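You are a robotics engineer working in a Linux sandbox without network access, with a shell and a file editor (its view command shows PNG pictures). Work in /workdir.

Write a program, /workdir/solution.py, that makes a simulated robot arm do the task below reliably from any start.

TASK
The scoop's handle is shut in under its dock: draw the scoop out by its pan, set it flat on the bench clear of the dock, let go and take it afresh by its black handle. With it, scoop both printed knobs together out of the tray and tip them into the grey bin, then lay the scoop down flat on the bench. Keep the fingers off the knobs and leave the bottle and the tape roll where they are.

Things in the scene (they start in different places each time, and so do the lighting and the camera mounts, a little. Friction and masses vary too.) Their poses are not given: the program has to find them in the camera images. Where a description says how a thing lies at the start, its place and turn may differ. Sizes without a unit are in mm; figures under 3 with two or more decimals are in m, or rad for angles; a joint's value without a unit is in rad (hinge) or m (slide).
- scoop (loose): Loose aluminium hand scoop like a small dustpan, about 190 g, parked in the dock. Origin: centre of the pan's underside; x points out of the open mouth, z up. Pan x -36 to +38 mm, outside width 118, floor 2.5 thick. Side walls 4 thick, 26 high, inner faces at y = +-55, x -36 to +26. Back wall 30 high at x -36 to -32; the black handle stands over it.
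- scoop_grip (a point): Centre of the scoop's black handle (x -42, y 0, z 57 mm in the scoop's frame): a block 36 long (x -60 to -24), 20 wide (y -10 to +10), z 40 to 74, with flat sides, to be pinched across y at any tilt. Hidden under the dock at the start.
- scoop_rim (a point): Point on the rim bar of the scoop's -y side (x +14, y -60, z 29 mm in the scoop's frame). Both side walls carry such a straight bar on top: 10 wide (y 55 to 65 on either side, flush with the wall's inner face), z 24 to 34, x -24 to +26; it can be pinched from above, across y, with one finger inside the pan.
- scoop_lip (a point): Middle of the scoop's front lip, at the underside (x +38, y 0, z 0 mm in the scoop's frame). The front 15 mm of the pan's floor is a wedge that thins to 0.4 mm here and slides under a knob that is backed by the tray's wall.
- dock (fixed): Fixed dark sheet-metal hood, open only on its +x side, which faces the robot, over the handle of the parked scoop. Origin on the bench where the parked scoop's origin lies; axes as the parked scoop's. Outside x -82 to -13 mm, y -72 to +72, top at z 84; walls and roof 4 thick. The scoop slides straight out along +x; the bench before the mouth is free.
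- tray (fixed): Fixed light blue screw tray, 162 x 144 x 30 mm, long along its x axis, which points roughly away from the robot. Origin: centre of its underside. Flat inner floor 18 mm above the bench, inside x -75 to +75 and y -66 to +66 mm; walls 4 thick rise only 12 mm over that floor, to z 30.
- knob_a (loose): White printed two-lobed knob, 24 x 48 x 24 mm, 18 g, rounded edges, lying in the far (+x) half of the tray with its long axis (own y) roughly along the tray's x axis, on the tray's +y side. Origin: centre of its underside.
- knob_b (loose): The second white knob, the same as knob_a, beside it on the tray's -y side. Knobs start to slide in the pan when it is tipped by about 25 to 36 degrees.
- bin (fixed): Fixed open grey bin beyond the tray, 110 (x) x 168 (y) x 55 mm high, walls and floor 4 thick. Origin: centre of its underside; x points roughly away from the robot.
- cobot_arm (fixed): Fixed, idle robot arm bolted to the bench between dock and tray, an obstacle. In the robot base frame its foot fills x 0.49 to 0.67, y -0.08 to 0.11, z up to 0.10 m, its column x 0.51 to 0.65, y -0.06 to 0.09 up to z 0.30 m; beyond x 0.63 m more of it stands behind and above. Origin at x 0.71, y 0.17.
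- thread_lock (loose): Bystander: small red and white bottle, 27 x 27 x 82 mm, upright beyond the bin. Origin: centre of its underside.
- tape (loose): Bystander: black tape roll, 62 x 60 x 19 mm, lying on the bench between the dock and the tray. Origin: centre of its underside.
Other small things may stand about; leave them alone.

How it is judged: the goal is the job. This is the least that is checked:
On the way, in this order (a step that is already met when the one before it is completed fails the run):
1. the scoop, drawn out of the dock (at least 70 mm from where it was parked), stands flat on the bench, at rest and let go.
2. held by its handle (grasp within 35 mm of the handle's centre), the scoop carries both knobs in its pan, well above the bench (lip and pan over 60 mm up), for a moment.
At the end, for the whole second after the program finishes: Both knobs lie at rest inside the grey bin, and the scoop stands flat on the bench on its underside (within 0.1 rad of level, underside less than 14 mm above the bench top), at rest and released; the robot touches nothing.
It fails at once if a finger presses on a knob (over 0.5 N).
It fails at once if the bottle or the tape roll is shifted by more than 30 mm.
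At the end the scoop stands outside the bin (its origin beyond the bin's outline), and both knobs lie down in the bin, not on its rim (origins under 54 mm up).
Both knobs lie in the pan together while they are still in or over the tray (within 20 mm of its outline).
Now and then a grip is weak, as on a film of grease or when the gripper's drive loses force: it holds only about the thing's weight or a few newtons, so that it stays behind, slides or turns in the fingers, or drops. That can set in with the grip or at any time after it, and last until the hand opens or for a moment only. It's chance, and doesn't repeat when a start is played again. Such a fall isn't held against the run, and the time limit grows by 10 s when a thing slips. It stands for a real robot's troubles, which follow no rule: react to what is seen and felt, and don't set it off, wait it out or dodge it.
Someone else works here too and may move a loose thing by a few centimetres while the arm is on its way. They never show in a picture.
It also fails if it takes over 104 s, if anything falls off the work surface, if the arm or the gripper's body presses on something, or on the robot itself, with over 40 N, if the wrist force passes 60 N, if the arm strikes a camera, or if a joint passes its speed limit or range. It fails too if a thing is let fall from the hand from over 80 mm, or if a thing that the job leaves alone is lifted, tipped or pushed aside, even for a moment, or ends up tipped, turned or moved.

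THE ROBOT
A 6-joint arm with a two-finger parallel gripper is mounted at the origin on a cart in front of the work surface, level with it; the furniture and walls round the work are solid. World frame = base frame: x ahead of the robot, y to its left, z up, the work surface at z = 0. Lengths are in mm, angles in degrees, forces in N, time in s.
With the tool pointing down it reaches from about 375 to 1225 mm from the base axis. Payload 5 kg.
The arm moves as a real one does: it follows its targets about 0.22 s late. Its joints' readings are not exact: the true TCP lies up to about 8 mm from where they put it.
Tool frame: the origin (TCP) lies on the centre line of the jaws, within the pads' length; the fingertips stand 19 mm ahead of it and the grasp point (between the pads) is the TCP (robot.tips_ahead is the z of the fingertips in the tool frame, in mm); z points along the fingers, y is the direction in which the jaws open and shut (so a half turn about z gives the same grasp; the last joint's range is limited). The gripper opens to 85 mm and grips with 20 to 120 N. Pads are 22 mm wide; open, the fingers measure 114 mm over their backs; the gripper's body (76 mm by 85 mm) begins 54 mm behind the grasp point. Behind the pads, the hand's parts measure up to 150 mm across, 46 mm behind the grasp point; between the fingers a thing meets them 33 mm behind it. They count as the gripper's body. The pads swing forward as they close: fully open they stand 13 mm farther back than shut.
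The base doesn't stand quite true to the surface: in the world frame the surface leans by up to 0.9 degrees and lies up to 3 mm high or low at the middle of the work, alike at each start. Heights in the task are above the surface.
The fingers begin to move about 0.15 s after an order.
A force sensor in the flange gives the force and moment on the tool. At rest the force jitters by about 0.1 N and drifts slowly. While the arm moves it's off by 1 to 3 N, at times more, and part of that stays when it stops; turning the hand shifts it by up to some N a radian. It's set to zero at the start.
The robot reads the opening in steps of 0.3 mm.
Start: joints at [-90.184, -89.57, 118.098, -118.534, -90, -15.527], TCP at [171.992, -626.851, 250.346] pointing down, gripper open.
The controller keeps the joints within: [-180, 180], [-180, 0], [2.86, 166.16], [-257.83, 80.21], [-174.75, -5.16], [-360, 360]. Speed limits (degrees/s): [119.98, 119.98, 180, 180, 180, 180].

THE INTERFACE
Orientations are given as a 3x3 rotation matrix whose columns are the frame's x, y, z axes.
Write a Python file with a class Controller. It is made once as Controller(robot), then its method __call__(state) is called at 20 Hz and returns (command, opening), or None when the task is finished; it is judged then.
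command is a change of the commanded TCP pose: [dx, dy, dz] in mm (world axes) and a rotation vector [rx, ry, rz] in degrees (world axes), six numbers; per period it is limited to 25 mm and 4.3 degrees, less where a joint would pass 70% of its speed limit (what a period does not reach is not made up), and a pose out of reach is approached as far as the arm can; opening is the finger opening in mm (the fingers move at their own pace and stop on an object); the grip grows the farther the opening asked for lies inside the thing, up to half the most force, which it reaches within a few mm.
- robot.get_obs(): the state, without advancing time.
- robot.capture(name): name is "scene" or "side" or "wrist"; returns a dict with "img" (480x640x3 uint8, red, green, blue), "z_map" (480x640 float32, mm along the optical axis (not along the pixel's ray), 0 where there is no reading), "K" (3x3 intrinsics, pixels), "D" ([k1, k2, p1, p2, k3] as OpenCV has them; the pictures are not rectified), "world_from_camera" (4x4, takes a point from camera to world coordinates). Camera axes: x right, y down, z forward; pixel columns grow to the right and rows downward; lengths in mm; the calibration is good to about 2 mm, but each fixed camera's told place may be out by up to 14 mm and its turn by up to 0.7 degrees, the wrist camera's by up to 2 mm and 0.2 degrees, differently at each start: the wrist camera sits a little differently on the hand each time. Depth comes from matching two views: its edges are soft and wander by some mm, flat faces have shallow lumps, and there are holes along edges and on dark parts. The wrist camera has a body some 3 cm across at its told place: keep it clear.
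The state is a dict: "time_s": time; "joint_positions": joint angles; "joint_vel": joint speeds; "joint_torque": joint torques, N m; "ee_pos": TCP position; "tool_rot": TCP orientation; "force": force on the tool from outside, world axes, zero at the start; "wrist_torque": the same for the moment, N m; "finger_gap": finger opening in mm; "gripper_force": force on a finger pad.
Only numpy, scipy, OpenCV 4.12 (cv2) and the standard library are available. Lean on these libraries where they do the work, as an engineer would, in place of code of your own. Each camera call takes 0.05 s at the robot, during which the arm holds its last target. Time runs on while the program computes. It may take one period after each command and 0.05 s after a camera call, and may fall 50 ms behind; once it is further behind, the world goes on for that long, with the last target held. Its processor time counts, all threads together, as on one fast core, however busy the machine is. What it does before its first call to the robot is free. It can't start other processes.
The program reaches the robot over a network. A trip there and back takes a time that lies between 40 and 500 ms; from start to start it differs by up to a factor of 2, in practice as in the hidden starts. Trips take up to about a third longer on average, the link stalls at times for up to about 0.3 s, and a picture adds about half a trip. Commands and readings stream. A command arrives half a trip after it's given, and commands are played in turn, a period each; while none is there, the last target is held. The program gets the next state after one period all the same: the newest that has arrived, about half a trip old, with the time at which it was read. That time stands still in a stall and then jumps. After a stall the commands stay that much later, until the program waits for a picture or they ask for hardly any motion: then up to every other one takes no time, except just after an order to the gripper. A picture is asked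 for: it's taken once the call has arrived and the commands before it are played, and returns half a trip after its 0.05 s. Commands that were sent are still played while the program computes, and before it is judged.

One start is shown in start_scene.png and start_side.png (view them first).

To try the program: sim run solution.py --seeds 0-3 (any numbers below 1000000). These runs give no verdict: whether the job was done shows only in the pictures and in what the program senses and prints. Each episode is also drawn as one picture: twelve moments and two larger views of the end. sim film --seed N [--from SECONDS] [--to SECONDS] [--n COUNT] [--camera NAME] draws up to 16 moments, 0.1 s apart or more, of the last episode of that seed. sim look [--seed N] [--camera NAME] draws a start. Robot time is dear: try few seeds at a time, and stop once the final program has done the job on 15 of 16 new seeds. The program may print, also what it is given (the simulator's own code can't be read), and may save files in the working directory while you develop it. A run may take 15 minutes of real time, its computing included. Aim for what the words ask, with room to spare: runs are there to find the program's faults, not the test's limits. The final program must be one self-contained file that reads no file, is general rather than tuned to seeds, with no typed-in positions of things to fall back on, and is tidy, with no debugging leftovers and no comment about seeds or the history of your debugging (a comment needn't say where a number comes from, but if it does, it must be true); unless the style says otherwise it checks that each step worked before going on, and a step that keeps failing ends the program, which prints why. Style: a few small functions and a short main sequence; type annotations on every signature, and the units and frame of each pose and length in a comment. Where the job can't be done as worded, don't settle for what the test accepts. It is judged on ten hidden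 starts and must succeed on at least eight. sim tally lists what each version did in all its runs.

View /workdir/start_scene.png

View /workdir/start_side.png

```bash
cd /workdir; ls -la; sim --help; sim run --help; sim look --help; sim film --help; nproc; python3 -c "import sys,numpy,scipy,cv2;print(sys.version,numpy.__version__,scipy.__version__,cv2.__version__)"; python3 -c "import matplotlib"
```

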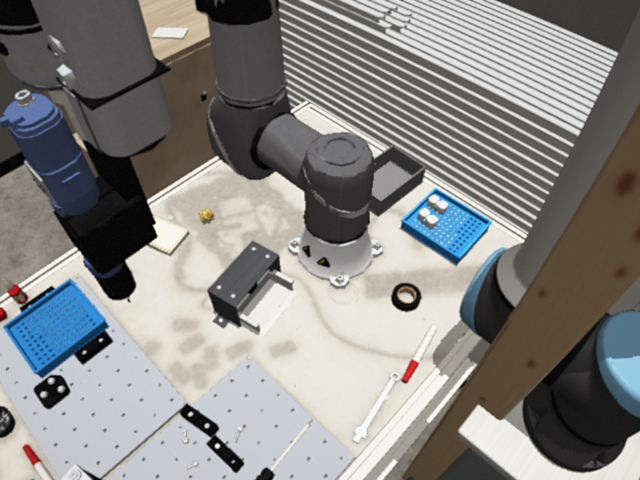

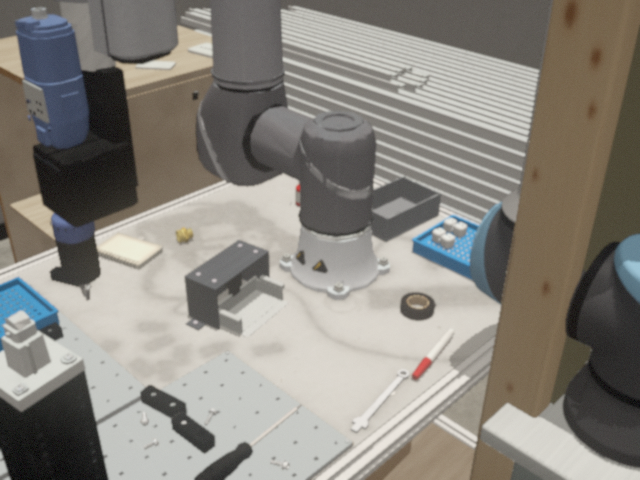

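```text
total 956
drwxr-xr-x  3 agent agent   4096 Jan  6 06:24 .
drwxr-xr-x 23 root  root    4096 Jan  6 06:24 ..
drwxr-xr-x  2 agent agent   4096 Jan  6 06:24 pics
-rw-r--r--  1 agent agent 497501 Jan  1  1970 start_scene.png
-rw-r--r--  1 agent agent 463047 Jan  1  1970 start_side.png
usage: sim [-h] {run,look,film,tally} ...

positional arguments:
  {run,look,film,tally}

options:
  -h, --help            show this help message and exit
usage: sim run [-h] [--seeds SEEDS] [--film] program

positional arguments:
  program

options:
  -h, --help     show this help message and exit
  --seeds SEEDS
  --film
usage: sim look [-h] [--seed SEED] [--camera CAMERA]

options:
  -h, --help       show this help message and exit
  --seed SEED
  --camera CAMERA
usage: sim film [-h] [--seed SEED] [--from START] [--to STOP] [--n N]
                [--camera CAMERA]

options:
  -h, --help       show this help message and exit
  --seed SEED
  --from START
  --to STOP
  --n N
  --camera CAMERA
4
3.13.15 (main, Aug  5 2026, 12:25:43) [GCC 15.3.0] 2.3.5 1.16.1 4.12.0
Traceback (most recent call last):
  File "<string>", line 1, in <module>
    import matplotlib
ModuleNotFoundError: No module named 'matplotlib'
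```

```bash
cd /workdir; mkdir -p dev data; cat > dev/probe.py <<'E'
import numpy as np, pickle, time
class Controller:
    def __init__(s, robot):
        s.r=robot; print([a for a in dir(robot) if not a.startswith('__')], robot.tips_ahead)
        st=robot.get_obs(); print(st)
        d={n:robot.capture(n) for n in ('scene','side','wrist')}
        for n in d: print(n,d[n]['K'],d[n]['D'],d[n]['world_from_camera'].round(3), robot.get_obs()['time_s'])
        d['st']=st
        pickle.dump(d,open('/workdir/data/start_%d.pkl'%(int(time.time()*1000)%10**8),'wb'))
    def __call__(s,st): return None
E
sim run dev/probe.py --seeds 0-3; ls data pics; sim look --seed 1 --camera wrist
```

```text
seed 0: ran (2.23 s)
  peaks (forces smoothed over 0.04 s; joint_speed as a share of its limit): {'wrist_N': 0.03, 'joint_speed': 0.0}
  printed:
    ['Unreachable', 'capture', 'get_obs', 'tips_ahead'] 19.0
    {'time_s': 0.0, 'joint_positions': array([ -90.18364344,  -89.57052972,  118.0982236 , -118.53348075,
            -90.00018866,  -15.52739187]), 'joint_vel': array([ 0.05849821, -0.0365382 , -0.11995254, -0.05103069, -0.10017844,
           -0.00276092]), 'joint_torque': array([-3.28185113e-02, -4.30613240e+01, -4.09500700e+01, -4.13274766e+00,
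           -3.00470432e-02,  2.41856945e-02]), 'ee_pos': array([ 171.99082762, -626.84946969,  250.34473354]), 'tool_rot': array([[ 2.64609465e-01, -9.64355656e-01, -3.61647942e-06],
           [-9.64355651e-01, -2.64609463e-01, -1.00988877e-04],
           [ 9.64322404e-05,  3.02101852e-05, -9.99999995e-01]]), 'force': array([0., 0., 0.]), 'wrist_torque': array([-2.96223688e-05, -4.16796192e-04,  2.52124351e-04]), 'gripper_force': 0.0, 'finger_gap': 85.38600000000001}
    scene [[482.08303387   0.         323.65630637]
     [  0.         482.08303387 237.43919439]
     [  0.           0.           1.        ]] [-0.10212266  0.          0.          0.          0.        ] [[-7.87000e-01 -4.71000e-01  3.99000e-01  1.54002e+02]
     [-6.17000e-01  6.19000e-01 -4.86000e-01  5.08456e+02]
     [-1.90000e-02 -6.28000e-01 -7.78000e-01  8.57939e+02]
     [ 0.00000e+00  0.00000e+00  0.00000e+00  1.00000e+00]] 0.8333
    side [[718.84173127   0.         326.33697772]
     [  0.         718.84173127 239.95967201]
     [  0.           0.           1.        ]] [-0.05314027  0.          0.          0.          0.        ] [[-7.38000e-01 -3.29000e-01  5.89000e-01 -2.06572e+02]
     [-6.75000e-01  3.76000e-01 -6.35000e-01  8.63821e+02]
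     [-1.30000e-02 -8.66000e-01 -5.00000e-01  7.18256e+02]
     [ 0.00000e+00  0.00000e+00  0.00000e+00  1.00000e+00]] 0.8333
    wrist [[516.84962417   0.         316.16799001]
     [  0.         516.84962417 243.27792764]
     [  0.           0.           1.        ]] [-0.15003017  0.          0.          0.          0.        ] [[-9.64000e-01 -2.54000e-01 -7.60000e-02  1.98920e+02]
     [-2.65000e-01  9.24000e-01  2.77000e-01 -6.96148e+02]
     [ 0.00000e+00  2.87000e-01 -9.58000e-01  3.74118e+02]
     [ 0.00000e+00  0.00000e+00  0.00000e+00  1.00000e+00]] 0.8333
seed 1: ran (1.85 s)
  peaks (forces smoothed over 0.04 s; joint_speed as a share of its limit): {'wrist_N': 0.03, 'joint_speed': 0.0}
  printed:
    ['Unreachable', 'capture', 'get_obs', 'tips_ahead'] 19.0
    {'time_s': 0.0, 'joint_positions': array([ -90.18353417,  -89.57042958,  118.09807121, -118.53358952,
            -90.00015779,  -15.52710283]), 'joint_vel': array([-0.02508841,  0.02238454, -0.10212496, -0.00575501,  0.13241703,
            0.1027062 ]), 'joint_torque': array([-1.96616930e-02, -4.31408832e+01, -4.09200415e+01, -4.12373749e+00,
            3.69971746e-02,  5.64163009e-02]), 'ee_pos': array([ 171.99216245, -626.85122362,  250.3455203 ]), 'tool_rot': array([[ 2.64606439e-01, -9.64356486e-01, -3.08653110e-06],
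           [-9.64356481e-01, -2.64606437e-01, -1.03800909e-04],
           [ 9.92843640e-05,  3.04429052e-05, -9.99999995e-01]]), 'force': array([0., 0., 0.]), 'wrist_torque': array([0.0048309 , 0.00322042, 0.00182034]), 'gripper_force': 0.0, 'finger_gap': 85.38600000000001}
    scene [[482.08303387   0.         323.65630637]
     [  0.         482.08303387 237.43919439]
     [  0.           0.           1.        ]] [-0.10212266  0.          0.          0.          0.        ] [[-7.45000e-01 -5.12000e-01  4.28000e-01  1.73687e+02]
     [-6.67000e-01  5.79000e-01 -4.68000e-01  5.29122e+02]
     [-8.00000e-03 -6.34000e-01 -7.73000e-01  8.52927e+02]
     [ 0.00000e+00  0.00000e+00  0.00000e+00  1.00000e+00]] 0.5
    side [[718.84173127   0.         326.33697772]
     [  0.         718.84173127 239.95967201]
     [  0.           0.           1.        ]] [-0.05314027  0.          0.          0.          0.        ] [[-7.51000e-01 -3.37000e-01  5.68000e-01 -1.89023e+02]
     [-6.60000e-01  3.89000e-01 -6.43000e-01  8.68248e+02]
     [-4.00000e-03 -8.58000e-01 -5.14000e-01  7.42560e+02]
     [ 0.00000e+00  0.00000e+00  0.00000e+00  1.00000e+00]] 0.5
    wrist [[516.84962417   0.         316.16799001]
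     [  0.         516.84962417 243.27792764]
     [  0.           0.           1.        ]] [-0.15003017  0.          0.          0.          0.        ] [[-9.64000e-01 -2.54000e-01 -7.60000e-02  1.98920e+02]
     [-2.65000e-01  9.24000e-01  2.77000e-01 -6.96148e+02]
     [ 0.00000e+00  2.87000e-01 -9.58000e-01  3.74118e+02]
     [ 0.00000e+00  0.00000e+00  0.00000e+00  1.00000e+00]] 0.5
seed 2: ran (2.23 s)
  peaks (forces smoothed over 0.04 s; joint_speed as a share of its limit): {'wrist_N': 0.03, 'joint_speed': 0.0}
  printed:
    ['Unreachable', 'capture', 'get_obs', 'tips_ahead'] 19.0
    {'time_s': 0.0, 'joint_positions': array([ -90.18338709,  -89.57042584,  118.09814149, -118.53349094,
            -90.00027668,  -15.52701516]), 'joint_vel': array([-0.04016171, -0.05308255,  0.07795804,  0.04288692,  0.07384845,
           -0.09163954]), 'joint_torque': array([-3.26005549e-02, -4.31943638e+01, -4.09524410e+01, -4.13395716e+00,
           -2.45418135e-02, -4.37866048e-02]), 'ee_pos': array([ 171.99321303, -626.84965183,  250.3445103 ]), 'tool_rot': array([[ 2.64607439e-01, -9.64356212e-01, -5.15160024e-06],
           [-9.64356207e-01, -2.64607437e-01, -1.00781818e-04],
           [ 9.58264206e-05,  3.16355965e-05, -9.99999995e-01]]), 'force': array([0., 0., 0.]), 'wrist_torque': array([-7.41598707e-05,  7.01824934e-04,  5.29241587e-04]), 'gripper_force': 0.0, 'finger_gap': 85.38600000000001}
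    scene [[482.08303387   0.         323.65630637]
     [  0.         482.08303387 237.43919439]
     [  0.           0.           1.        ]] [-0.10212266  0.          0.          0.          0.        ] [[-7.56000e-01 -5.07000e-01  4.14000e-01  1.46767e+02]
     [-6.55000e-01  5.90000e-01 -4.73000e-01  5.14608e+02]
     [-5.00000e-03 -6.29000e-01 -7.77000e-01  8.58455e+02]
     [ 0.00000e+00  0.00000e+00  0.00000e+00  1.00000e+00]] 0.8583
    side [[718.84173127   0.         326.33697772]
     [  0.         718.84173127 239.95967201]
     [  0.           0.           1.        ]] [-0.05314027  0.          0.          0.          0.        ] [[-7.29000e-01 -3.26000e-01  6.01000e-01 -1.81694e+02]
     [-6.84000e-01  3.84000e-01 -6.21000e-01  8.68086e+02]
     [-2.90000e-02 -8.64000e-01 -5.03000e-01  7.39141e+02]
     [ 0.00000e+00  0.00000e+00  0.00000e+00  1.00000e+00]] 0.8583
    wrist [[516.84962417   0.         316.16799001]
     [  0.         516.84962417 243.27792764]
     [  0.           0.           1.        ]] [-0.15003017  0.          0.          0.          0.        ] [[-9.64000e-01 -2.54000e-01 -7.60000e-02  1.98921e+02]
     [-2.65000e-01  9.24000e-01  2.77000e-01 -6.96148e+02]
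     [ 0.00000e+00  2.87000e-01 -9.58000e-01  3.74117e+02]
     [ 0.00000e+00  0.00000e+00  0.00000e+00  1.00000e+00]] 0.8583
seed 3: ran (2.07 s)
  peaks (forces smoothed over 0.04 s; joint_speed as a share of its limit): {'wrist_N': 0.03, 'joint_speed': 0.0}
  printed:
    ['Unreachable', 'capture', 'get_obs', 'tips_ahead'] 19.0
    {'time_s': 0.0, 'joint_positions': array([ -90.18349307,  -89.5704455 ,  118.09803235, -118.53350336,
            -90.00001072,  -15.52716041]), 'joint_vel': array([-0.06006768,  0.06147016,  0.01432098,  0.06694796, -0.02327077,
           -0.06325429]), 'joint_torque': array([-8.33805195e-02, -4.32842165e+01, -4.09661094e+01, -4.06588979e+00,
            4.08838246e-03, -8.78355010e-03]), 'ee_pos': array([ 171.99330779, -626.8510445 ,  250.34593551]), 'tool_rot': array([[ 2.64608100e-01, -9.64356030e-01, -5.17826496e-07],
           [-9.64356025e-01, -2.64608098e-01, -1.03261467e-04],
           [ 9.94437978e-05,  2.78231898e-05, -9.99999995e-01]]), 'force': array([0., 0., 0.]), 'wrist_torque': array([-0.0038031 ,  0.00059567,  0.0028992 ]), 'gripper_force': 0.0, 'finger_gap': 85.38600000000001}
    scene [[482.08303387   0.         323.65630637]
     [  0.         482.08303387 237.43919439]
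     [  0.           0.           1.        ]] [-0.10212266  0.          0.          0.          0.        ] [[-7.38000e-01 -5.29000e-01  4.19000e-01  1.58872e+02]
     [-6.75000e-01  5.65000e-01 -4.75000e-01  5.28145e+02]
     [ 1.50000e-02 -6.33000e-01 -7.74000e-01  8.63278e+02]
     [ 0.00000e+00  0.00000e+00  0.00000e+00  1.00000e+00]] 0.7
    side [[718.84173127   0.         326.33697772]
     [  0.         718.84173127 239.95967201]
     [  0.           0.           1.        ]] [-0.05314027  0.          0.          0.          0.        ] [[-7.08000e-01 -3.73000e-01  6.00000e-01 -2.07335e+02]
     [-7.06000e-01  3.38000e-01 -6.23000e-01  8.69178e+02]
     [ 3.00000e-02 -8.64000e-01 -5.02000e-01  7.36951e+02]
     [ 0.00000e+00  0.00000e+00  0.00000e+00  1.00000e+00]] 0.7
    wrist [[516.84962417   0.         316.16799001]
     [  0.         516.84962417 243.27792764]
     [  0.           0.           1.        ]] [-0.15003017  0.          0.          0.          0.        ] [[-9.64000e-01 -2.54000e-01 -7.60000e-02  1.98921e+02]
     [-2.65000e-01  9.24000e-01  2.77000e-01 -6.96148e+02]
     [ 0.00000e+00  2.87000e-01 -9.58000e-01  3.74118e+02]
     [ 0.00000e+00  0.00000e+00  0.00000e+00  1.00000e+00]] 0.7
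4 run
data:
start_16706905.pkl
start_16707322.pkl
start_16707503.pkl
start_16708253.pkl

pics:
picture: /workdir/pics/look_1.png
```

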